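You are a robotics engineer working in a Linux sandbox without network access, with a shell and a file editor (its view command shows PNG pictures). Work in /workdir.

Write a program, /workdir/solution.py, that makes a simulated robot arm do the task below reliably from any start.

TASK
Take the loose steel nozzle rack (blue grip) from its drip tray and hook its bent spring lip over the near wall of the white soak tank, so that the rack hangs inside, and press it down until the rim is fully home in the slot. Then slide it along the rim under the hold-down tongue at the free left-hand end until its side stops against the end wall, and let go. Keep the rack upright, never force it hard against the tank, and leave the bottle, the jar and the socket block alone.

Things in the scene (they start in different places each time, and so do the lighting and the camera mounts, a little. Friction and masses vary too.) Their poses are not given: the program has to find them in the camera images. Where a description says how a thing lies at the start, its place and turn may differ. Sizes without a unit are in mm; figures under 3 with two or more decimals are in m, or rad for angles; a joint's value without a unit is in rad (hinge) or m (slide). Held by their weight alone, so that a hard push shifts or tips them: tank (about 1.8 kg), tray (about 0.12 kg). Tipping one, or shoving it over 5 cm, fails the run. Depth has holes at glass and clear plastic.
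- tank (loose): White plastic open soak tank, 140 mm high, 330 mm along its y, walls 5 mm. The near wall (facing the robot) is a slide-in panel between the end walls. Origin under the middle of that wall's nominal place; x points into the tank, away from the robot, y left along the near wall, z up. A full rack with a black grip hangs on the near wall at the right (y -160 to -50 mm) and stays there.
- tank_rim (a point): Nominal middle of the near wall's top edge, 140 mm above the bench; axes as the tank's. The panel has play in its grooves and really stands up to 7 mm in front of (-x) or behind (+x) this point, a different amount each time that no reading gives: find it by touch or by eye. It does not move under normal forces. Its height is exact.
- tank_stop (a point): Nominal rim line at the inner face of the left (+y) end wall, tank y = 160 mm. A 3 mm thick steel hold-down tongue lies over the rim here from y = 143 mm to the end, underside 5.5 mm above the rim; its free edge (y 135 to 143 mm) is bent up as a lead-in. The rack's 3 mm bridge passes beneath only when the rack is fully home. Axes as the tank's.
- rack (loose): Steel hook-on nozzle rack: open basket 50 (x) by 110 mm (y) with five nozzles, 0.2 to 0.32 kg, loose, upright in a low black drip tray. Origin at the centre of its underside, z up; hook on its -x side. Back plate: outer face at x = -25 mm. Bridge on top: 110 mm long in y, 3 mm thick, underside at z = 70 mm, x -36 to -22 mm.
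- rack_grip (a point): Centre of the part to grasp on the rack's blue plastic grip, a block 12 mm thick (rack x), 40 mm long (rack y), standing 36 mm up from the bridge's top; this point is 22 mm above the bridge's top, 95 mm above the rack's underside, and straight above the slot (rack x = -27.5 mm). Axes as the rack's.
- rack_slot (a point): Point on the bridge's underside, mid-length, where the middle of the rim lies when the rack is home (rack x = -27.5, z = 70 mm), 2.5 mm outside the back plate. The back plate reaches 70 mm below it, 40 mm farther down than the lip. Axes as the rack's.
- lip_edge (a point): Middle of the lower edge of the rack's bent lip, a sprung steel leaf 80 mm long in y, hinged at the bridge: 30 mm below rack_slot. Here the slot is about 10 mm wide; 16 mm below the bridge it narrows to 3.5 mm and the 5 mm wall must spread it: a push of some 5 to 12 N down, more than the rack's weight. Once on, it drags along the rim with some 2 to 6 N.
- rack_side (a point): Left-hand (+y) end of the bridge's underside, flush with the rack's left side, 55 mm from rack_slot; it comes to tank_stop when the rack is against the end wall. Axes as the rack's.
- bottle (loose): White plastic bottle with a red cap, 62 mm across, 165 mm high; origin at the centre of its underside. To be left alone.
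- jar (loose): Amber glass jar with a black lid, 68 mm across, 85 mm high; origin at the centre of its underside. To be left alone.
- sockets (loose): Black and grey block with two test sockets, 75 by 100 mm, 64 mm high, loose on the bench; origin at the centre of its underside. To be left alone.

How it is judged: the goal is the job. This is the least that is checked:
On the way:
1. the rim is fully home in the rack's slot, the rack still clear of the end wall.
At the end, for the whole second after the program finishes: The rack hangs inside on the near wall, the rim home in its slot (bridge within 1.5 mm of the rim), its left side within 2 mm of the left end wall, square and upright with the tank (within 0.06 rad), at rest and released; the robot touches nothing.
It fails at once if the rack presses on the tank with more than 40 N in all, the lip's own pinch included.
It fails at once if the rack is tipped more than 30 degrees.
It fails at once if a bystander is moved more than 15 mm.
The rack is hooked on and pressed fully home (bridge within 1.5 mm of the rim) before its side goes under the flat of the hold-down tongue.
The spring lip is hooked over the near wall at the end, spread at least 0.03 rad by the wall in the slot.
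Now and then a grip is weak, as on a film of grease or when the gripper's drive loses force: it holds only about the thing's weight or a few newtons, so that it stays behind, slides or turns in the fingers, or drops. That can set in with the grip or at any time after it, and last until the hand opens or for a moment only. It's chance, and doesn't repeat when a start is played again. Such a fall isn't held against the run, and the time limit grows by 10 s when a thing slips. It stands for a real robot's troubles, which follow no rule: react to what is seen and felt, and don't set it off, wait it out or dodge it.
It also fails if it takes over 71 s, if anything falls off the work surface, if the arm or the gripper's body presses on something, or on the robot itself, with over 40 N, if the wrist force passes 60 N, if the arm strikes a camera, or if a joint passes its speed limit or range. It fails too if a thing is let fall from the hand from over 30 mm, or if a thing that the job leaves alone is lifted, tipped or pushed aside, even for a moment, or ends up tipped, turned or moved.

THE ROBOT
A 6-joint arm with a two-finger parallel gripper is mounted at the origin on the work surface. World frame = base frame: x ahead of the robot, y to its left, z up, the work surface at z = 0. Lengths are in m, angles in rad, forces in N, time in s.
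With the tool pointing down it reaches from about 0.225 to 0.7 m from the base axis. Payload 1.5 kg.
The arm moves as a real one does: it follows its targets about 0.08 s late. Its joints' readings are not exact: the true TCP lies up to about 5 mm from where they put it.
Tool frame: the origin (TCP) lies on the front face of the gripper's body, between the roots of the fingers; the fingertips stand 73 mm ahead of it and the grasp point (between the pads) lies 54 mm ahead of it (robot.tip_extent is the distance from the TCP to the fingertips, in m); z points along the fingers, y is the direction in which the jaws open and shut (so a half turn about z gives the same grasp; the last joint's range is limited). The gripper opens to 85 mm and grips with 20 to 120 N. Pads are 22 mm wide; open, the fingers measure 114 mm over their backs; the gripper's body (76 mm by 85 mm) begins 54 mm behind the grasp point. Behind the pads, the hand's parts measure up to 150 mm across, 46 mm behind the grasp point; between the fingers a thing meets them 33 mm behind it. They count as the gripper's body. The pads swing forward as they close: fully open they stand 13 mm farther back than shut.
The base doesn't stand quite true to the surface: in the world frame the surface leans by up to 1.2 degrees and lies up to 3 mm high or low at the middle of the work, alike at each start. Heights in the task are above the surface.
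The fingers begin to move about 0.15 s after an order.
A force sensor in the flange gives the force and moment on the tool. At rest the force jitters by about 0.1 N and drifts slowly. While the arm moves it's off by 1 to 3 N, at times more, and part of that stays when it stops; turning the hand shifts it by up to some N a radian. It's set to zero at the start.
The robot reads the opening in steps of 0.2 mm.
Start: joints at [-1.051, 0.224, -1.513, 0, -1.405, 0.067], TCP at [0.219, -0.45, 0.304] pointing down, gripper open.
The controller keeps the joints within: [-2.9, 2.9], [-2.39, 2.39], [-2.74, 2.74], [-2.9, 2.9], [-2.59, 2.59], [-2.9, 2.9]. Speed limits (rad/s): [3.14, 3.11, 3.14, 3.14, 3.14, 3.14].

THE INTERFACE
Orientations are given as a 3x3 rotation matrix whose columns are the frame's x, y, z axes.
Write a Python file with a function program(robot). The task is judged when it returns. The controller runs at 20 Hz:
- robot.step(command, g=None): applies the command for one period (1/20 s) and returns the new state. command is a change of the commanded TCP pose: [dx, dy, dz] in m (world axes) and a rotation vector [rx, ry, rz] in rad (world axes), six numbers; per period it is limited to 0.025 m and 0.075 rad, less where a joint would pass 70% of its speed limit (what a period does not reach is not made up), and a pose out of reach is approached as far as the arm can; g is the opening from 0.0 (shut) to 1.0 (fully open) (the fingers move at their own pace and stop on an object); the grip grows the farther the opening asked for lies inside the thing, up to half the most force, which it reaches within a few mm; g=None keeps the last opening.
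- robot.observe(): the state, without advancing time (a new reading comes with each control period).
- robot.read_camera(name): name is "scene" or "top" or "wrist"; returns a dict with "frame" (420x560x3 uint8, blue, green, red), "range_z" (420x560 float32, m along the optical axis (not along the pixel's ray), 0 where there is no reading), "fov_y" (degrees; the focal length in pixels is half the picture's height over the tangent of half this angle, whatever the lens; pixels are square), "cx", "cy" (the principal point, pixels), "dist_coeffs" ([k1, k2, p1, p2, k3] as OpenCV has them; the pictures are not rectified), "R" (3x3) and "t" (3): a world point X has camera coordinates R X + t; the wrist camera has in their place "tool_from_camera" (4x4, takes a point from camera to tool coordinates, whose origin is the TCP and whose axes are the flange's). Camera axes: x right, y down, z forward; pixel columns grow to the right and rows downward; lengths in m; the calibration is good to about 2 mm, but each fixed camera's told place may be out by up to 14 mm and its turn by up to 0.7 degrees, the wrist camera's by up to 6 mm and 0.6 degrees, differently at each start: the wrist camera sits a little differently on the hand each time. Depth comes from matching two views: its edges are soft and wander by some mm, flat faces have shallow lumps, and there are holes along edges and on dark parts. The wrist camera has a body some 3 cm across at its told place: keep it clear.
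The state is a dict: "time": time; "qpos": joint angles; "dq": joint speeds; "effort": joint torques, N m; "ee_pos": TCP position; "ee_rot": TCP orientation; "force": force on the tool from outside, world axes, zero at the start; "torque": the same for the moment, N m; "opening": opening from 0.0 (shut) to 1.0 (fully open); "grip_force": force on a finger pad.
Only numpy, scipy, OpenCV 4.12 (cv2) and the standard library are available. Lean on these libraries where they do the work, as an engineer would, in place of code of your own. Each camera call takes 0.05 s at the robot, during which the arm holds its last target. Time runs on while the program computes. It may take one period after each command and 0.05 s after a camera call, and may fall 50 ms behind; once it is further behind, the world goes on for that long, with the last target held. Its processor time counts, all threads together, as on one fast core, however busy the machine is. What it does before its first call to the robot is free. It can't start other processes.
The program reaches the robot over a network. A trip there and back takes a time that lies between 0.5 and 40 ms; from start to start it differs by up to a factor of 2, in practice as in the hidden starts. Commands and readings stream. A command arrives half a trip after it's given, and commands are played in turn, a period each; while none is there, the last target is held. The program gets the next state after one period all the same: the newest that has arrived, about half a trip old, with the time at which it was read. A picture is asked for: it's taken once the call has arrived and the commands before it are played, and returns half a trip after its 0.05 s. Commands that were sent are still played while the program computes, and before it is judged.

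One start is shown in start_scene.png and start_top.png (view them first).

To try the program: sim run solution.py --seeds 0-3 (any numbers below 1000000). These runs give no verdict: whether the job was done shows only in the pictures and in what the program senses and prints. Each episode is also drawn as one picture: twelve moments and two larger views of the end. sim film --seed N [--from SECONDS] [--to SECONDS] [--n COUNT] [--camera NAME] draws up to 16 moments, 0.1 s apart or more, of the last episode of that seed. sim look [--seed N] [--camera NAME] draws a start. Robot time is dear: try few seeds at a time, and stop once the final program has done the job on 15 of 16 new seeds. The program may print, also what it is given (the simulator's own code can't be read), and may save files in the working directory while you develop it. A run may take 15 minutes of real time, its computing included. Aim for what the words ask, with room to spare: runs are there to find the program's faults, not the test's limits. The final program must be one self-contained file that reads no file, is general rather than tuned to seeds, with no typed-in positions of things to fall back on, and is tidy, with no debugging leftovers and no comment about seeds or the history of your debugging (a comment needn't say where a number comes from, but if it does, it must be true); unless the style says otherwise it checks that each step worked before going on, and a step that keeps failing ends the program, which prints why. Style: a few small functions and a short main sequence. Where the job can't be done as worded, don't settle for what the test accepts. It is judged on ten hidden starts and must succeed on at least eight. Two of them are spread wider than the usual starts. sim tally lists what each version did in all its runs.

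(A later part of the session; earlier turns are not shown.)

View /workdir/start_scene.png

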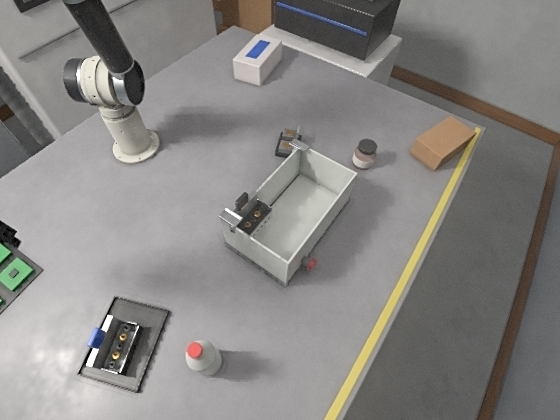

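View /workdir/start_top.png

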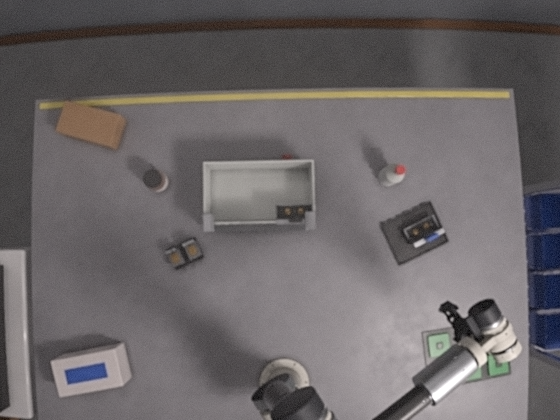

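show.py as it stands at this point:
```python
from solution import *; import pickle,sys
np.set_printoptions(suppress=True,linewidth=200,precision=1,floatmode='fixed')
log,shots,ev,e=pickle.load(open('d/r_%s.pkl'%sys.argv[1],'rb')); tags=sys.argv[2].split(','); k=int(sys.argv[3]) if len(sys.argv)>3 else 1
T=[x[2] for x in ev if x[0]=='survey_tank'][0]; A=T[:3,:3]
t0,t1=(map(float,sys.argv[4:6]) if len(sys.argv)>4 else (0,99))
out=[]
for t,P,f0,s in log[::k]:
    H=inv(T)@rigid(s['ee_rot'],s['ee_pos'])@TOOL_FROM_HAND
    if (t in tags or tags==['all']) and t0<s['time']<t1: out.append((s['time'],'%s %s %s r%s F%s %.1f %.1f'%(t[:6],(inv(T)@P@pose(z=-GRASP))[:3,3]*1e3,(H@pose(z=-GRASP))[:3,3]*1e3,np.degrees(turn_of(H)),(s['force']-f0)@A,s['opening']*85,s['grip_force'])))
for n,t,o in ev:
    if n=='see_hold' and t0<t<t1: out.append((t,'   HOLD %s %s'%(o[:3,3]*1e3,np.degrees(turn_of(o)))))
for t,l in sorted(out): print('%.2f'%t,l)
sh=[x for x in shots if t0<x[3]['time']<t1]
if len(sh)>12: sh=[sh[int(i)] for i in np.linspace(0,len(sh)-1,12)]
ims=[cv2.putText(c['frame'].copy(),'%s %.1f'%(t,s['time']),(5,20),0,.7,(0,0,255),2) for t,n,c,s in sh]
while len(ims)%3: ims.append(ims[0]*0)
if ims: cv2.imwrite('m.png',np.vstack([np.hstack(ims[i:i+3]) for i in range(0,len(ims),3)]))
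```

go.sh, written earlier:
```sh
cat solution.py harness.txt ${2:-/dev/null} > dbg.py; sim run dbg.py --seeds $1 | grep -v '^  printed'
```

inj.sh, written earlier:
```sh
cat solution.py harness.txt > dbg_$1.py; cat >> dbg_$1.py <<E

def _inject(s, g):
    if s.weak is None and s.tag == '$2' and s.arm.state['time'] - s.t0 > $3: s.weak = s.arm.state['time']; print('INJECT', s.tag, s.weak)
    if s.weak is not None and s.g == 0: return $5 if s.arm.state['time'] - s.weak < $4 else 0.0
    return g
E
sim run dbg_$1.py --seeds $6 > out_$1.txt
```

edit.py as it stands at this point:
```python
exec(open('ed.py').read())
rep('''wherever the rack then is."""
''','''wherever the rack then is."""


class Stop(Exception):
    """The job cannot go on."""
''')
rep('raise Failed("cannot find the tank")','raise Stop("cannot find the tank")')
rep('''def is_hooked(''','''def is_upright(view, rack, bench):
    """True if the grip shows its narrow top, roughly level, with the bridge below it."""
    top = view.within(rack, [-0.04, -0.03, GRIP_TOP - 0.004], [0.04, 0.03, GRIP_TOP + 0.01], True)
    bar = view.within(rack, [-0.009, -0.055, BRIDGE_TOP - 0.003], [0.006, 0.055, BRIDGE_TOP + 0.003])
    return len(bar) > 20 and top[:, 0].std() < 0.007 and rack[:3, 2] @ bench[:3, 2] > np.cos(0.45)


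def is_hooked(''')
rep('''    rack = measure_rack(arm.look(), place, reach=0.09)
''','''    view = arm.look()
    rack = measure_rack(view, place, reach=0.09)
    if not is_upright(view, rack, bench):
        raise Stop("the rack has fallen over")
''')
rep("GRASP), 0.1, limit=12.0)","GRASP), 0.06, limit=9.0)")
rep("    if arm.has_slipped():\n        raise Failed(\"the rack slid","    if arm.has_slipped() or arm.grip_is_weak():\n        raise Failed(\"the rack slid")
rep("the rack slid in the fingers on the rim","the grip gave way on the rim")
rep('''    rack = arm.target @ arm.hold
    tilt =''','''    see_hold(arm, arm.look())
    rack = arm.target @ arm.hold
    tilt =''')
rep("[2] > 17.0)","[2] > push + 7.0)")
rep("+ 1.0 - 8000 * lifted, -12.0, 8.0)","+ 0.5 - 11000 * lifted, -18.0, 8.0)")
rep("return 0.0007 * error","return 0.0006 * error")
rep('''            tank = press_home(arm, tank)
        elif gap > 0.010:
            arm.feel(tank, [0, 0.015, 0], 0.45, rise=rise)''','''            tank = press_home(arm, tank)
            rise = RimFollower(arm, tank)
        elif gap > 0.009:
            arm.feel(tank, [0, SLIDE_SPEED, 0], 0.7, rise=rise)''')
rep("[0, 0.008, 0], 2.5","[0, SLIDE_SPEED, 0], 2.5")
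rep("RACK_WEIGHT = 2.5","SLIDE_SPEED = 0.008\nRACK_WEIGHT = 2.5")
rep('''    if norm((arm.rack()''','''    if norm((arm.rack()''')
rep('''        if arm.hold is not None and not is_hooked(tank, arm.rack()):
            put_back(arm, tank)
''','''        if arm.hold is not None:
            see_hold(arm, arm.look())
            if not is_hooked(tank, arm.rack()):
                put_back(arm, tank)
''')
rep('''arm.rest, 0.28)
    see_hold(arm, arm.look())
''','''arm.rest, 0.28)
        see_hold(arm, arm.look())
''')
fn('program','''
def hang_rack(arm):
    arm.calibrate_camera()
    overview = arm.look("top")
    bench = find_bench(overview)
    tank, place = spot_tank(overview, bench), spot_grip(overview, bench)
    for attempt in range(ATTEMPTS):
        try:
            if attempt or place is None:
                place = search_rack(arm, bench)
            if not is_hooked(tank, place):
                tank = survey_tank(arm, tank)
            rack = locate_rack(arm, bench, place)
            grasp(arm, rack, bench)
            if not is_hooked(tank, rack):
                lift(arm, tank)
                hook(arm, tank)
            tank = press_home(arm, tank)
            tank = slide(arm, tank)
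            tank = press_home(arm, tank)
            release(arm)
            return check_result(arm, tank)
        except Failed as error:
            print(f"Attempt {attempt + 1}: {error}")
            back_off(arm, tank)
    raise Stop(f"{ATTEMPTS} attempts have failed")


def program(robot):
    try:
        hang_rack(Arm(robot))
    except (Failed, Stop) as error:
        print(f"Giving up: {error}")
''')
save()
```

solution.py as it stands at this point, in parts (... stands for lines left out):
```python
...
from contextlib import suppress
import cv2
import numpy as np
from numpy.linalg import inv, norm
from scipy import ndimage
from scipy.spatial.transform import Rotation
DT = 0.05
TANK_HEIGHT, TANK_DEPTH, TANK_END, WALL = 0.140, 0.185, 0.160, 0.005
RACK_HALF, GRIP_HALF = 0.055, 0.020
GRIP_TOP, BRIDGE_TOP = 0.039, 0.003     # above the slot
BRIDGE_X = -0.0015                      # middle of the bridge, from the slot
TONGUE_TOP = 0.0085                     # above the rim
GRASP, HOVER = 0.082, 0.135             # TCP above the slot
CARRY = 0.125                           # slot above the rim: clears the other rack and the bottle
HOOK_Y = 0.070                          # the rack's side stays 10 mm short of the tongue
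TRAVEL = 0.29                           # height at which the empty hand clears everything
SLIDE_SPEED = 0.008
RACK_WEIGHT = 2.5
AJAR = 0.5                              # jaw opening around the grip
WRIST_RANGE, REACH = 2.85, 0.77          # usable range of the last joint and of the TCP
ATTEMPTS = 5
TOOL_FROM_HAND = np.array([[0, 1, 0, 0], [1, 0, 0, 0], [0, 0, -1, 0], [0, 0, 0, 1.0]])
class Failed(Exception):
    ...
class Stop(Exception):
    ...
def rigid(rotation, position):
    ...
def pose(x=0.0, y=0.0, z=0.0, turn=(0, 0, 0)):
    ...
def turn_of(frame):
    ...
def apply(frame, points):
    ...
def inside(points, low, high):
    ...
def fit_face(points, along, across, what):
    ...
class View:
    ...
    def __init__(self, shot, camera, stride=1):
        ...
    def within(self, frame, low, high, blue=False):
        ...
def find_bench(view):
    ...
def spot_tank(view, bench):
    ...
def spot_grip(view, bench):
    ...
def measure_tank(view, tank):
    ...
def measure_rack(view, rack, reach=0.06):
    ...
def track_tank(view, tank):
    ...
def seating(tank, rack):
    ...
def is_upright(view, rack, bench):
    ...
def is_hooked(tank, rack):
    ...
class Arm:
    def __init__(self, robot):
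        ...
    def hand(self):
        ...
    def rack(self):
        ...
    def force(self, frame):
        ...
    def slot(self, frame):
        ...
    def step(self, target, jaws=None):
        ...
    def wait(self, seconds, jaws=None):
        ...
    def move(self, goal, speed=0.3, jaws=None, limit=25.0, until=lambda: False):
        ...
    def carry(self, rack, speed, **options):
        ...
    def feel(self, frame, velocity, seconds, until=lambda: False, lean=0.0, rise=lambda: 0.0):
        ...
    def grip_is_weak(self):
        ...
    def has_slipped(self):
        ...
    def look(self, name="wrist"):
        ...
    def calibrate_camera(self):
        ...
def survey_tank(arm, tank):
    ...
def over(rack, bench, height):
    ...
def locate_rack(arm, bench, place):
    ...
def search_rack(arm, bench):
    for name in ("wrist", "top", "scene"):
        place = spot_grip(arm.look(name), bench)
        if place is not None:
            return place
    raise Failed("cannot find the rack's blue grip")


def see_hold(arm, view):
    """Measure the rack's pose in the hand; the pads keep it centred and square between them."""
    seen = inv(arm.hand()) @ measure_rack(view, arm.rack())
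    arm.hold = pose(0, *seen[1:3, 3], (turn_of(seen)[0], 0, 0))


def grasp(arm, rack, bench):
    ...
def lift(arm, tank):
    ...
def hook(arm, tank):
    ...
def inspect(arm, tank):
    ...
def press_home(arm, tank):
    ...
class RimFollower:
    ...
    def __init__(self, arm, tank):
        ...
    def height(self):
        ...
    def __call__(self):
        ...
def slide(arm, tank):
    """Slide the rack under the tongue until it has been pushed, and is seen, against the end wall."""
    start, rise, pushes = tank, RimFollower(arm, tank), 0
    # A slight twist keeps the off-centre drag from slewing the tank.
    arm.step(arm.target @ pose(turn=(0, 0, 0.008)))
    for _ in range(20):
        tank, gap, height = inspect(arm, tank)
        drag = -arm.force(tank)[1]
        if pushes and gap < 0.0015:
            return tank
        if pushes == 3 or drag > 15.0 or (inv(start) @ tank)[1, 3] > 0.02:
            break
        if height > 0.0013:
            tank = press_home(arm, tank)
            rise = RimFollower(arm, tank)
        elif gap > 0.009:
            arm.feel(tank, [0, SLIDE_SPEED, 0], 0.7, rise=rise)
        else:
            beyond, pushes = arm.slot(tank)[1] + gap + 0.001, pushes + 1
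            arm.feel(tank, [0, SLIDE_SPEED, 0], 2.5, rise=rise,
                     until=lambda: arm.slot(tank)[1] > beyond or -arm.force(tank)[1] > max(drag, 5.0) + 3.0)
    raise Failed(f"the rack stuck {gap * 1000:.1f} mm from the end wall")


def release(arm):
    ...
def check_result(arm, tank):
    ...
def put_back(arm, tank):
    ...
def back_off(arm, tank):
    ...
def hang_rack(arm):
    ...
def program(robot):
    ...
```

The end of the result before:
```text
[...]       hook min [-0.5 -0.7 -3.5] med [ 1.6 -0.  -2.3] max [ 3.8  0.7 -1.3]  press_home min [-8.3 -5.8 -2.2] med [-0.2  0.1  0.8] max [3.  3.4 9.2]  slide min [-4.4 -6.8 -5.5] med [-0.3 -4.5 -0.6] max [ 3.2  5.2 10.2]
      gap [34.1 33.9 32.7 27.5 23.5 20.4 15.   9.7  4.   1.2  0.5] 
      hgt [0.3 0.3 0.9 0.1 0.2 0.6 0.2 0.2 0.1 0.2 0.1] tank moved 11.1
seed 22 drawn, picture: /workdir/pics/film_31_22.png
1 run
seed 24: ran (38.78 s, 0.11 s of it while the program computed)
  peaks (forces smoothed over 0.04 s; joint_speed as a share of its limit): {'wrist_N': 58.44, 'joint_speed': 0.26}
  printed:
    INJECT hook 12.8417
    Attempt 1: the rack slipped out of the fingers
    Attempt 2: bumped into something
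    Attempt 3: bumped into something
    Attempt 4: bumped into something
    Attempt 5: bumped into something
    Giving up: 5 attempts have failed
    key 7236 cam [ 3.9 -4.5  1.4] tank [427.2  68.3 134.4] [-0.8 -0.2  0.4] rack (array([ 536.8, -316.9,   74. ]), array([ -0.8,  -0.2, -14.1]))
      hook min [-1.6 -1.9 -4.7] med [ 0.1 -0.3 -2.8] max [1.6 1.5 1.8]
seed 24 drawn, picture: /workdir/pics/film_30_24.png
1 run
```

```bash
cd /workdir; python3 show.py 9598 slide,press_home 3 16.5 28 | cut -c1-130; python3 show.py 1664 grasp 1 8 9.4|tail -14;  python3 show.py 7236 grasp 1 12 21 | tail -14
```

View /workdir/m.png

```text
16.52 press_ [ 0.2 69.8  1.5] [ 0.4 69.7  2.4] r[ 0.8 -0.0  0.0] F[-0.6  0.1  1.1] 10.9 59.1
16.67 press_ [ 0.1 69.8  0.9] [ 0.4 69.7  1.9] r[ 0.8 -0.0  0.0] F[-0.5  0.1  1.0] 10.9 59.1
16.82 press_ [ 0.1 69.8  0.3] [ 0.4 69.7  1.3] r[ 0.8 -0.0  0.0] F[0.0 0.2 1.1] 10.9 59.1
16.97 press_ [ 0.1 69.8 -0.3] [ 0.4 69.7  0.7] r[ 0.8 -0.0  0.0] F[-0.0 -0.1  1.3] 10.9 59.1
17.12 press_ [ 0.0 69.8 -0.9] [ 0.4 69.7  0.5] r[ 0.8 -0.0  0.0] F[-1.0  0.8  4.8] 10.9 59.7
17.28    HOLD [  0.0  -0.1 -82.1] [-1.0  0.0  0.0]
17.33 slide [ 0.0 69.8  0.5] [ 0.4 69.7  0.4] r[ 0.8 -0.0  0.0] F[-2.2  1.6  8.3] 10.9 60.2
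17.40    HOLD [  0.0  -0.1 -82.2] [-0.8  0.0  0.0]
17.55 slide [-0.2 71.0  2.0] [ 0.4 69.7  0.4] r[ 0.8 -0.0  0.3] F[-1.3  1.9  8.5] 10.9 60.4
17.70 slide [-0.3 72.2  2.7] [ 0.4 69.7  0.4] r[ 0.8 -0.0  0.3] F[-1.6  1.7  8.3] 10.9 60.4
17.85 slide [-0.5 73.4  3.4] [ 0.4 69.7  0.4] r[ 0.8 -0.0  0.2] F[-1.7  1.7  7.8] 10.9 60.3
18.00 slide [-0.6 74.6  3.7] [ 0.4 69.7  0.5] r[ 0.7 -0.0  0.2] F[ 0.7 -2.6  3.8] 10.9 59.6
18.17    HOLD [  0.0   0.0 -82.2] [-0.7  0.0  0.0]
18.22 slide [-0.4 75.8  3.4] [-0.3 71.0  0.5] r[0.6 0.0 0.2] F[ 2.2 -5.7 -0.5] 10.9 59.0
18.37 slide [-0.1 77.0  3.5] [-0.5 71.7  0.5] r[0.6 0.1 0.2] F[ 1.7 -5.9 -0.0] 10.9 59.0
18.52 slide [ 0.0 78.2  3.5] [-0.8 72.9  0.5] r[0.6 0.1 0.2] F[ 2.0 -5.7 -0.6] 10.9 59.0
18.67 slide [ 0.2 79.4  3.4] [-1.0 74.0  0.6] r[0.6 0.1 0.2] F[ 1.9 -5.8 -1.1] 10.9 59.0
18.82 slide [ 0.4 80.6  2.9] [-1.0 75.4  0.9] r[0.6 0.1 0.2] F[ 1.6 -4.3 -4.1] 10.9 58.5
18.93    HOLD [  0.0  -0.1 -82.2] [-0.9  0.0  0.0]
19.05    HOLD [  0.0   0.0 -82.2] [-0.8  0.0  0.0]
19.10 press_ [ 0.3 81.0  2.1] [-0.7 79.7  1.7] r[0.8 0.2 0.4] F[-1.7 -3.9 -4.1] 10.9 58.6
19.25 press_ [ 0.1 81.0  1.5] [-0.6 80.3  1.8] r[0.9 0.2 0.4] F[-2.6 -4.0 -3.3] 10.9 58.6
19.40 press_ [-0.2 81.0  0.9] [-0.6 80.4  1.8] r[0.9 0.2 0.4] F[-2.0 -4.1 -3.5] 10.9 58.8
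19.55 press_ [-0.4 81.0  0.3] [-0.7 80.5  1.7] r[0.9 0.2 0.4] F[-1.6 -4.0 -3.4] 10.9 58.8
19.70 press_ [-0.7 81.0 -0.3] [-0.1 81.1  1.7] r[1.0 0.1 0.4] F[-4.1 -2.0 -2.6] 10.9 58.8
19.85 press_ [-1.2 81.0 -0.9] [ 0.6 81.4  1.7] r[ 1.1 -0.1  0.4] F[-4.8 -1.3 -2.0] 10.9 58.9
20.00 press_ [-1.7 81.0 -1.5] [ 0.6 81.6  0.7] r[ 1.1 -0.2  0.4] F[-3.3 -0.7  4.7] 10.9 59.9
20.17    HOLD [  0.0  -0.1 -82.2] [-1.1  0.0  0.0]
20.23    HOLD [  0.0  -0.1 -82.2] [-1.1  0.0  0.0]
20.28 slide [-1.8 81.3  1.0] [ 0.6 81.7  0.6] r[ 1.1 -0.2  0.5] F[-1.1 -2.8  3.2] 10.9 59.7
20.43 slide [-1.9 82.5  0.7] [ 0.3 82.0  0.7] r[ 1.1 -0.2  0.5] F[ 2.5 -5.0 -3.6] 10.9 59.0
20.58 slide [-1.7 83.7  0.6] [-0.2 83.1  0.7] r[ 1.1 -0.2  0.4] F[ 1.3 -5.5 -1.3] 10.9 59.2
20.73 slide [-1.6 84.9  0.5] [-0.4 84.3  0.7] r[ 1.1 -0.2  0.4] F[ 1.1 -5.7 -1.8] 10.9 59.2
20.88 slide [-1.4 86.1  0.2] [-0.6 85.5  0.8] r[ 1.1 -0.2  0.4] F[ 0.9 -4.8 -2.4] 10.9 59.2
21.00    HOLD [  0.0  -0.1 -82.1] [-1.0  0.0  0.0]
21.10 slide [-1.3 87.3 -0.2] [-1.4 87.0  0.8] r[ 1.1 -0.1  0.5] F[ 1.5 -4.7 -3.6] 10.9 58.9
21.25 slide [-1.1 88.5 -0.6] [-1.7 87.9  0.8] r[ 1.1 -0.1  0.4] F[ 1.2 -4.8 -3.2] 10.9 58.9
21.40 slide [-1.0 89.7 -0.6] [-1.7 88.7  0.6] r[ 1.0 -0.1  0.5] F[ 0.9 -4.7  5.0] 10.9 59.9
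21.55 slide [-1.0 90.9 -0.0] [-1.8 89.3  0.6] r[0.9 0.0 0.5] F[ 2.0 -5.4 -1.8] 10.9 59.3
21.70 slide [-0.8 92.1  0.4] [-1.8 90.4  0.6] r[0.9 0.0 0.5] F[ 0.8 -6.8  2.0] 10.9 59.8
21.77    HOLD [  0.0  -0.0 -82.2] [-0.8  0.0  0.0]
21.92 slide [-0.7 93.3  0.3] [-1.8 91.6  0.6] r[0.9 0.0 0.5] F[ 0.0 -6.3  2.9] 10.9 59.8
22.07 slide [-0.6 94.5  0.1] [-1.8 92.8  0.6] r[0.9 0.1 0.5] F[ 1.4 -6.1 -0.4] 10.9 59.4
22.22 slide [-0.5 95.7  0.5] [-1.7 94.0  0.6] r[0.9 0.1 0.5] F[ 0.6 -5.2  0.1] 10.9 59.5
22.37 slide [-0.5 96.9  0.3] [-1.7 95.2  0.6] r[0.9 0.1 0.5] F[ 0.4 -6.5  1.3] 10.9 59.4
22.53    HOLD [  0.0  -0.1 -82.2] [-0.9  0.0  0.0]
22.58 slide [-0.4 98.1  0.3] [-1.7 96.8  0.7] r[0.9 0.1 0.5] F[ 0.8 -5.2 -1.1] 10.9 59.3
22.73 slide [-0.3 99.3  0.6] [-1.7 97.6  0.6] r[0.9 0.1 0.5] F[-0.1 -5.4  0.6] 10.9 59.5
22.88 slide [ -0.2 100.5   0.4] [-1.7 98.9  0.6] r[0.9 0.1 0.5] F[ 0.6 -5.2  0.2] 10.9 59.4
23.03 slide [ -0.2 101.7   0.6] [ -1.7 100.1   0.7] r[0.9 0.1 0.5] F[ 0.7 -5.4 -1.2] 10.9 59.3
23.18 slide [ -0.2 102.9   0.6] [ -1.6 101.3   0.7] r[0.9 0.1 0.5] F[-0.4 -5.6  1.2] 10.9 59.4
23.30    HOLD [  0.0  -0.2 -82.2] [-1.0  0.0  0.0]
23.40 slide [ -0.2 104.1   0.3] [ -1.6 102.7   0.7] r[0.9 0.1 0.5] F[-1.0 -5.2 -1.4] 10.9 59.2
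23.55 slide [ -0.3 105.3   0.6] [ -1.5 103.9   0.7] r[0.9 0.2 0.5] F[-2.5 -4.7 -0.4] 10.9 59.4
23.70 slide [ -0.5 106.5   0.3] [ -1.5 105.2   0.7] r[0.9 0.2 0.5] F[-0.5 -4.7 -1.8] 10.9 59.1
23.85 slide [ -0.6 107.7   0.4] [ -1.4 106.4   0.7] r[0.9 0.1 0.5] F[-2.0 -4.8 -0.7] 10.9 59.3
24.00 slide [ -0.7 108.9   0.2] [ -1.5 107.7   0.7] r[0.9 0.1 0.5] F[-1.0 -4.4 -1.6] 10.9 59.2
24.07    HOLD [  0.0   0.0 -82.3] [-1.0  0.0  0.0]
24.22 slide [ -0.9 110.1   0.2] [ -1.5 108.8   0.7] r[0.9 0.1 0.5] F[-1.3 -4.8 -1.0] 10.9 59.2
24.37 slide [ -1.0 111.3   0.1] [ -1.5 110.0   0.7] r[0.9 0.1 0.5] F[-0.5 -4.9 -1.0] 10.9 59.2
24.52 slide [ -1.0 112.5   0.1] [ -1.5 111.3   0.7] r[0.9 0.1 0.5] F[-1.3 -5.8 -0.2] 10.9 59.3
24.67 slide [ -1.2 113.7   0.1] [ -1.5 112.6   0.8] r[0.9 0.1 0.5] F[-1.7 -5.3 -0.5] 10.9 59.3
24.83    HOLD [  0.0  -0.1 -82.2] [-1.1  0.0  0.0]
24.88 slide [ -1.3 114.9   0.1] [ -1.4 114.2   0.8] r[1.0 0.0 0.5] F[-0.9 -5.3  0.0] 10.9 59.3
25.03 slide [ -1.4 116.1   0.2] [ -1.4 115.0   0.8] r[1.0 0.0 0.5] F[-1.4 -5.8 -0.4] 10.9 59.3
25.18 slide [ -1.5 117.3   0.2] [ -1.4 116.3   0.8] r[1.0 0.0 0.5] F[-1.3 -5.4  0.3] 10.9 59.3
25.33 slide [ -1.6 118.5   0.1] [ -1.4 117.5   0.8] r[ 1.0 -0.0  0.5] F[-0.4 -4.8 -0.2] 10.9 59.3
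25.48 slide [ -1.7 119.7   0.2] [ -1.4 118.6   0.8] r[ 1.0 -0.0  0.4] F[ 0.7 -5.6 -0.4] 10.9 59.4
25.65    HOLD [  0.0  -0.1 -82.2] [-1.3  0.0  0.0]
25.70 slide [ -1.6 120.5   0.1] [ -1.3 120.2   0.8] r[ 1.0 -0.0  0.4] F[ 0.4 -5.8  0.5] 10.9 59.6
25.77    HOLD [  0.0  -0.1 -82.2] [-1.1  0.0  0.0]
25.92 press_ [ -1.6 120.5  -0.5] [ -1.2 120.6   0.8] r[ 1.1 -0.0  0.4] F[-1.0 -6.6  2.5] 10.9 60.0
26.07 press_ [ -1.8 120.5  -1.1] [ -1.2 120.6   0.7] r[ 1.1 -0.0  0.4] F[-2.3 -6.7  3.6] 10.9 60.1
26.22 press_ [ -2.1 120.5  -1.7] [ -1.1 120.8   0.7] r[ 1.1 -0.1  0.4] F[-3.5 -6.3  4.5] 10.9 60.3
26.37 press_ [ -2.5 120.5  -2.3] [ -0.9 121.0   0.7] r[ 1.1 -0.1  0.4] F[-4.9 -5.3  6.2] 10.9 60.5
26.48    HOLD [  0.0  -0.3 -82.2] [-1.2  0.0  0.0]
8.38 grasp [-171.2  289.7  -64.0] [-171.2  289.5  -63.7] r[ 0.3 -0.0 29.1] F[0.2 0.2 0.2] 21.4 0.0
8.43 grasp [-171.2  289.7  -64.0] [-171.2  289.5  -63.7] r[ 0.3 -0.0 29.1] F[0.1 0.2 0.1] 18.9 0.0
8.48 grasp [-171.2  289.7  -64.0] [-171.2  289.5  -63.7] r[ 0.3 -0.0 29.1] F[0.3 0.1 0.4] 17.2 0.0
8.53 grasp [-171.2  289.7  -64.0] [-171.2  289.5  -63.7] r[ 0.3 -0.0 29.1] F[-0.1  0.1 -0.0] 15.5 0.0
8.58 grasp [-171.2  289.7  -64.0] [-171.2  289.5  -63.7] r[ 0.3 -0.0 29.1] F[0.2 0.3 0.2] 13.8 0.0
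8.63 grasp [-171.2  289.7  -64.0] [-171.2  289.6  -63.7] r[ 0.3 -0.0 29.1] F[0.3 0.1 0.0] 12.1 0.2
8.68 grasp [-171.2  289.7  -64.0] [-171.0  289.6  -63.6] r[ 0.3 -0.0 29.1] F[-0.1  1.3  6.3] 11.2 47.5
8.73 grasp [-171.2  289.7  -64.0] [-171.0  289.6  -63.5] r[ 0.3 -0.1 29.1] F[0.1 1.2 7.0] 10.9 59.6
8.78 grasp [-171.2  289.7  -64.0] [-171.0  289.6  -63.5] r[ 0.3 -0.1 29.1] F[-0.3  1.1  7.2] 10.9 59.7
8.83 grasp [-171.2  289.7  -64.0] [-171.0  289.6  -63.5] r[ 0.3 -0.0 29.1] F[-0.3  1.2  7.6] 10.9 59.7
8.88 grasp [-171.2  289.7  -64.0] [-171.0  289.6  -63.6] r[ 0.3 -0.1 29.1] F[-0.1  0.7  4.6] 10.9 59.4
8.93 grasp [-171.2  289.7  -64.0] [-171.0  289.6  -63.6] r[ 0.3 -0.0 29.1] F[0.1 0.6 2.0] 11.4 30.3
8.98 grasp [-171.2  289.7  -64.0] [-171.1  289.5  -63.7] r[ 0.3 -0.0 29.1] F[-0.1  0.5  0.3] 11.7 12.4
9.03 grasp [-171.2  289.7  -64.0] [-171.1  289.5  -63.7] r[ 0.3 -0.0 29.1] F[ 0.0  0.5 -0.5] 11.9 10.7
12.84    HOLD [  0.0  -1.0 -82.5] [0.3 0.0 0.0]
18.41 grasp [21.2 47.8  1.0] [19.9 48.0  0.9] r[0.1 0.2 8.4] F[0.6 0.9 0.1] 42.5 0.0
18.46 grasp [21.2 47.7  0.3] [20.0 48.0  0.9] r[0.1 0.2 8.4] F[ 0.7  0.6 -0.2] 42.5 0.0
18.51 grasp [21.2 47.7 -1.0] [20.2 48.1  0.9] r[0.1 0.1 8.4] F[0.5 0.7 0.2] 42.5 0.0
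18.56 grasp [21.2 47.7 -2.6] [20.8 48.3  0.9] r[0.1 0.0 8.4] F[0.9 1.4 0.2] 42.5 0.0
18.61 grasp [21.3 47.7 -4.7] [21.7 48.6  0.8] r[ 0.1 -0.1  8.4] F[ 0.9  0.8 -0.1] 42.5 0.0
18.66 grasp [21.3 47.7 -7.2] [22.7 49.0  0.1] r[ 0.2 -0.3  8.5] F[1.3 0.9 0.7] 42.5 0.0
18.71 grasp [ 21.3  47.7 -10.0] [23.0 49.1 -1.8] r[ 0.2 -0.3  8.5] F[1.6 0.2 0.3] 42.5 0.0
18.76 grasp [ 21.4  47.7 -13.1] [22.8 49.1 -4.7] r[ 0.2 -0.3  8.5] F[1.1 0.3 0.4] 42.5 0.0
18.81 grasp [ 21.4  47.6 -16.5] [22.3 49.0 -8.2] r[ 0.2 -0.2  8.6] F[0.5 0.6 0.5] 42.5 0.0
18.86 grasp [ 21.5  47.6 -20.0] [ 21.9  48.9 -11.6] r[ 0.1 -0.1  8.6] F[-4.3  1.0 27.4] 42.5 15.8
18.91 grasp [ 21.9  48.9 -11.6] [ 22.0  48.9 -12.3] r[ 0.1 -0.1  8.6] F[-8.2  0.5 63.5] 42.5 31.4
```

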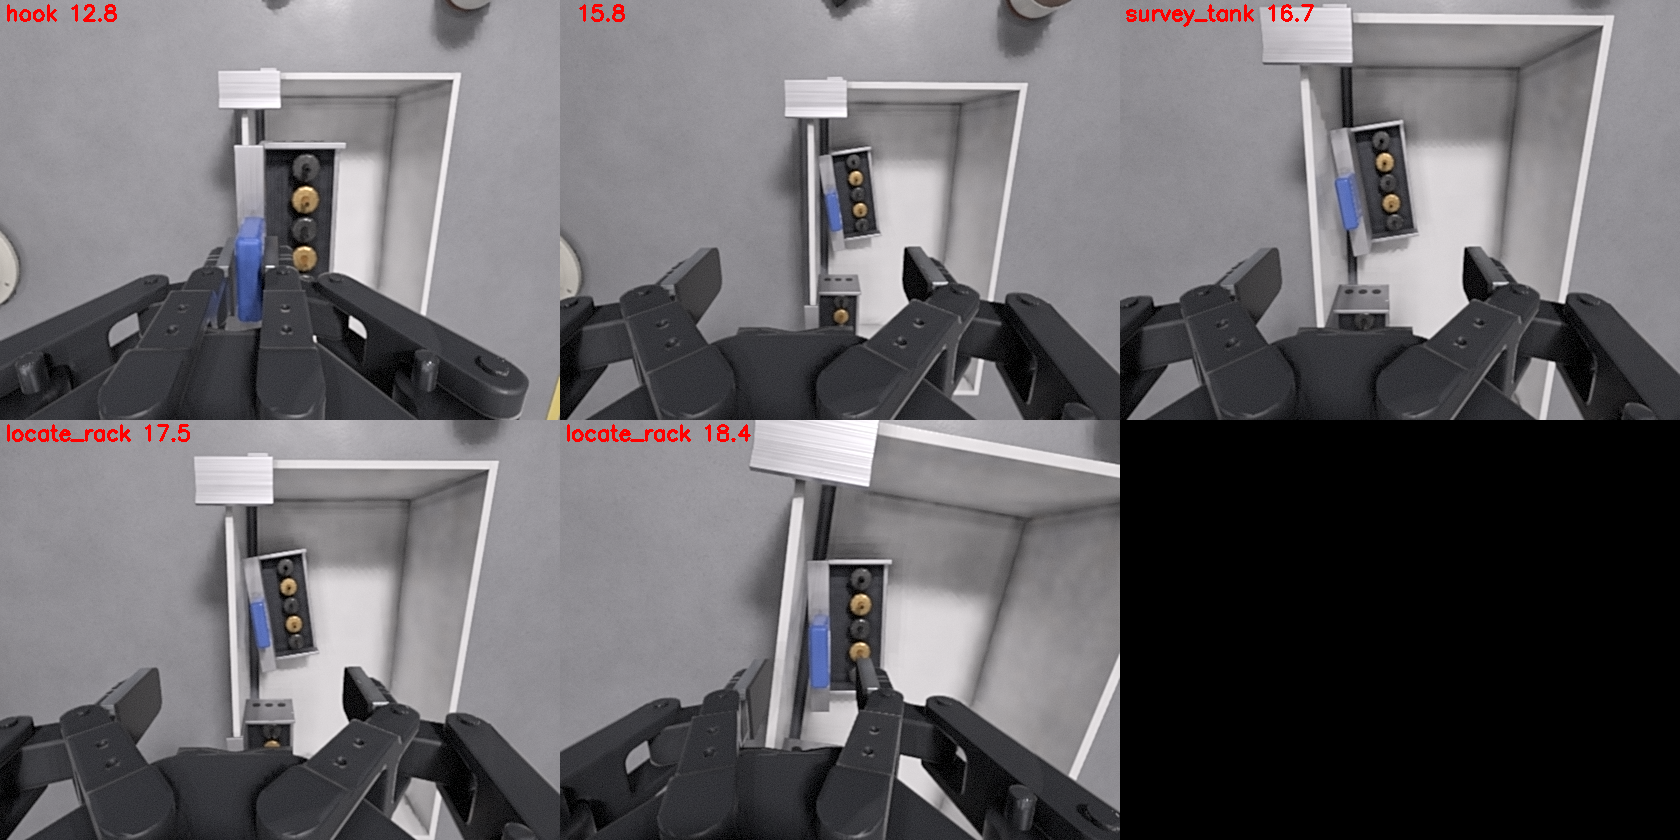

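```bash
cd /workdir; cat > edit.py <<'E'
exec(open('ed.py').read())
fn('is_upright','''
def is_upright(bench, rack):
    seen = inv(bench) @ rack
    return seen[2, 3] > 0.05 and seen[2, 2] > np.cos(0.45)


def is_cramped(tank, rack):
    """True if the rack stands on the tank's floor with no room for a finger between it and the near wall."""
    x, y, z = (inv(tank) @ rack)[:3, 3]
    return 0 < x < 0.055 and abs(y) < TANK_END and z < -0.025
''')
rep('''    view = arm.look()
    rack = measure_rack(view, place, reach=0.09)
    if not is_upright(view, rack, bench):''','''    rack = measure_rack(arm.look(), place, reach=0.09)
    if not is_upright(bench, rack):''')
rep('''def see_hold(''','''def pull_from_wall(arm, tank, rack, bench):
    """Take a dropped rack by the ends of its grip and stand it mid-tank; returns its new place."""
    x = (inv(tank) @ rack)[0, 3]
    pinch = over(rack, bench, GRASP + 0.013) @ pose(x=np.clip(0.02 - x, 0, 0.005), turn=(0, 0, -np.pi / 2))
    inward = pose(*tank[:3, 0] * (0.075 - x))
    arm.move(pose(z=0.045) @ pinch, jaws=0.7)
    arm.move(pinch, 0.02, limit=6.0)
    arm.wait(0.6, jaws=0.0)
    for goal in (pose(z=0.006) @ pinch, pose(z=0.006) @ inward @ pinch, inward @ pinch):
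        arm.move(goal, 0.06, limit=15.0)
    arm.wait(0.5, jaws=0.7)
    arm.move(pose(z=0.06) @ arm.target, 0.12)
    return inward @ rack


def see_hold(''')
rep('''            grasp(arm, rack, bench)
''','''            if is_cramped(tank, rack):
                rack = locate_rack(arm, bench, pull_from_wall(arm, tank, rack, bench))
            grasp(arm, rack, bench)
''')
rep("(0, 0, 0.008)))","(0, 0, 0.014)))")
rep('''        if pushes == 3 or drag > 15.0 or (inv(start) @ tank)[1, 3] > 0.02:
            break
        if height > 0.0013:''','''        if (inv(start) @ tank)[1, 3] > 0.035:
            raise Stop("the tank slides along with the rack")
        if pushes == 3 or drag > 15.0:
            break
        if height > 0.0013 and gap < 0.026:''')
save()
E
python3 edit.py; rm out_*; sh inj.sh a hook 1.95 0.4 0.17 24 & sh go.sh 7; sh go.sh 25-26; wait; cat out_*
```

```text
seed 7: ran (33.26 s, 0.17 s of it while the program computed)
  peaks (forces smoothed over 0.04 s; joint_speed as a share of its limit): {'wrist_N': 42.21, 'joint_speed': 0.3}
    Attempt 1: bumped into something
    Attempt 2: cannot see the end wall
    Attempt 3: cannot see the end wall
    Attempt 4: cannot see the end wall
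    Attempt 5: cannot see the end wall
    Giving up: 5 attempts have failed
    key 9609 cam [ 1.3  0.3 -1.5] tank [489.6 -78.8 137.2] [-1.4 -0.9 -7.7] rack (array([436.1, 296. ,  62.7]), array([ -1.8,  -1.1, -11.8]))
      hook min [-7.4 -9.1 -5. ] med [-0.3 -0.3 -2.8] max [ 1.3  8.  40.7]
seed 7 drawn, picture: /workdir/pics/film_35_7.png
1 run
seed 25: ran (27.2 s, 0.19 s of it while the program computed)
  peaks (forces smoothed over 0.04 s; joint_speed as a share of its limit): {'wrist_N': 8.82, 'joint_speed': 0.35}
    Done: the rack hangs -0.5 mm from the end wall, 0.8 mm above the rim, 0.008 rad askew
    key 4406 cam [ 3.1  2.7 -1.9] tank [434.4  56.1 134.4] [-1.  -0.  -3.8] rack (array([ 460.6, -303.8,   73.2]), array([-0.7, -0.1, 18.9]))
      hook min [-0.4 -0.9 -3.7] med [ 1.8 -0.1 -2.5] max [ 3.9  0.9 -1.5]  press_home min [-2.2 -5.6 -2.4] med [-0.2 -0.1  0.2] max [3.9 0.9 8.8]  slide min [-2.1 -4.7 -3.9] med [-0.3 -3.5 -0.5] max [ 3.2 -1.7  9.3]
      gap [34.1 34.4 31.9 24.7 18.9 13.5  8.1  0.3  0.4] 
      hgt [0.1 0.2 0.9 0.1 0.3 0.2 0.2 0.3 0.1] tank moved 3.5
seed 26: ran (43.67 s, 0.23 s of it while the program computed)
  peaks (forces smoothed over 0.04 s; joint_speed as a share of its limit): {'wrist_N': 12.44, 'joint_speed': 0.35}
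    Attempt 1: the grip gave way on the rim
    Attempt 2: the grip gave way on the rim
    Done: the rack hangs 0.4 mm from the end wall, 0.6 mm above the rim, 0.016 rad askew
    key 6136 cam [ 0.5  4.5 -2.8] tank [546.1  22.7 135.5] [-1.5 -0.1  5.5] rack (array([389.8, 339.7,  61.2]), array([ -1.8,  -0.8, -17.7]))
      hook min [-0.4 -1.5 -4.2] med [ 1.7 -0.  -2.7] max [ 3.5  0.6 -1.9]  press_home min [-2.  -6.4 -1.4] med [-0.  -0.1  2.8] max [ 3.9  1.  10.8]  slide min [-4.5 -6.4 -4.4] med [-0.2 -4.2  1.5] max [3.5 4.2 7.6]
      gap [36.6 36.6 33.2 30.6 30.4 30.5 30.5 24.5 20.3 18.5 16.2 11.2  6.2  0.2  0.1] 
      hgt [ 0.1 -0.   0.1  0.1  0.   0.1  0.2  0.4 -0.1 -0.1  0.   0.1  0.1  0.4 -0. ] tank moved 18.9
seed 25 drawn, picture: /workdir/pics/film_37_25.png
seed 26 drawn, picture: /workdir/pics/film_37_26.png
2 run
seed 24: ran (55.26 s, 0.26 s of it while the program computed)
  peaks (forces smoothed over 0.04 s; joint_speed as a share of its limit): {'wrist_N': 17.12, 'joint_speed': 0.38}
  printed:
    INJECT hook 12.95
    Attempt 1: the rack slipped out of the fingers
    Attempt 2: the grip gave way on the rim
    Done: the rack hangs -0.9 mm from the end wall, 0.4 mm above the rim, 0.009 rad askew
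    key 7324 cam [ 3.9 -4.5  1.4] tank [427.3  68.4 134.6] [-1.  -0.2  0.4] rack (array([ 537.1, -317.1,   73.9]), array([ -0.7,  -0.6, -13.5]))
      hook min [-0.4 -0.5 -3.5] med [ 1.3  0.3 -2.4] max [4.  1.  3.1]  press_home min [-4.8 -6.7  0.1] med [-0.7  0.6  0.9] max [ 1.4  1.9 10.9]  slide min [-5.8 -5.6 -2.8] med [-0.1 -4.   1. ] max [2.6 3.1 8.7]
      gap [34.6 34.9 31.9 25.8 19.5 14.3  9.1  3.8  0.3  0.3] 
      hgt [0.1 0.1 0.6 0.1 0.2 0.2 0.1 0.3 0.1 0. ] tank moved 4.7
seed 24 drawn, picture: /workdir/pics/film_34_24.png
1 run
```

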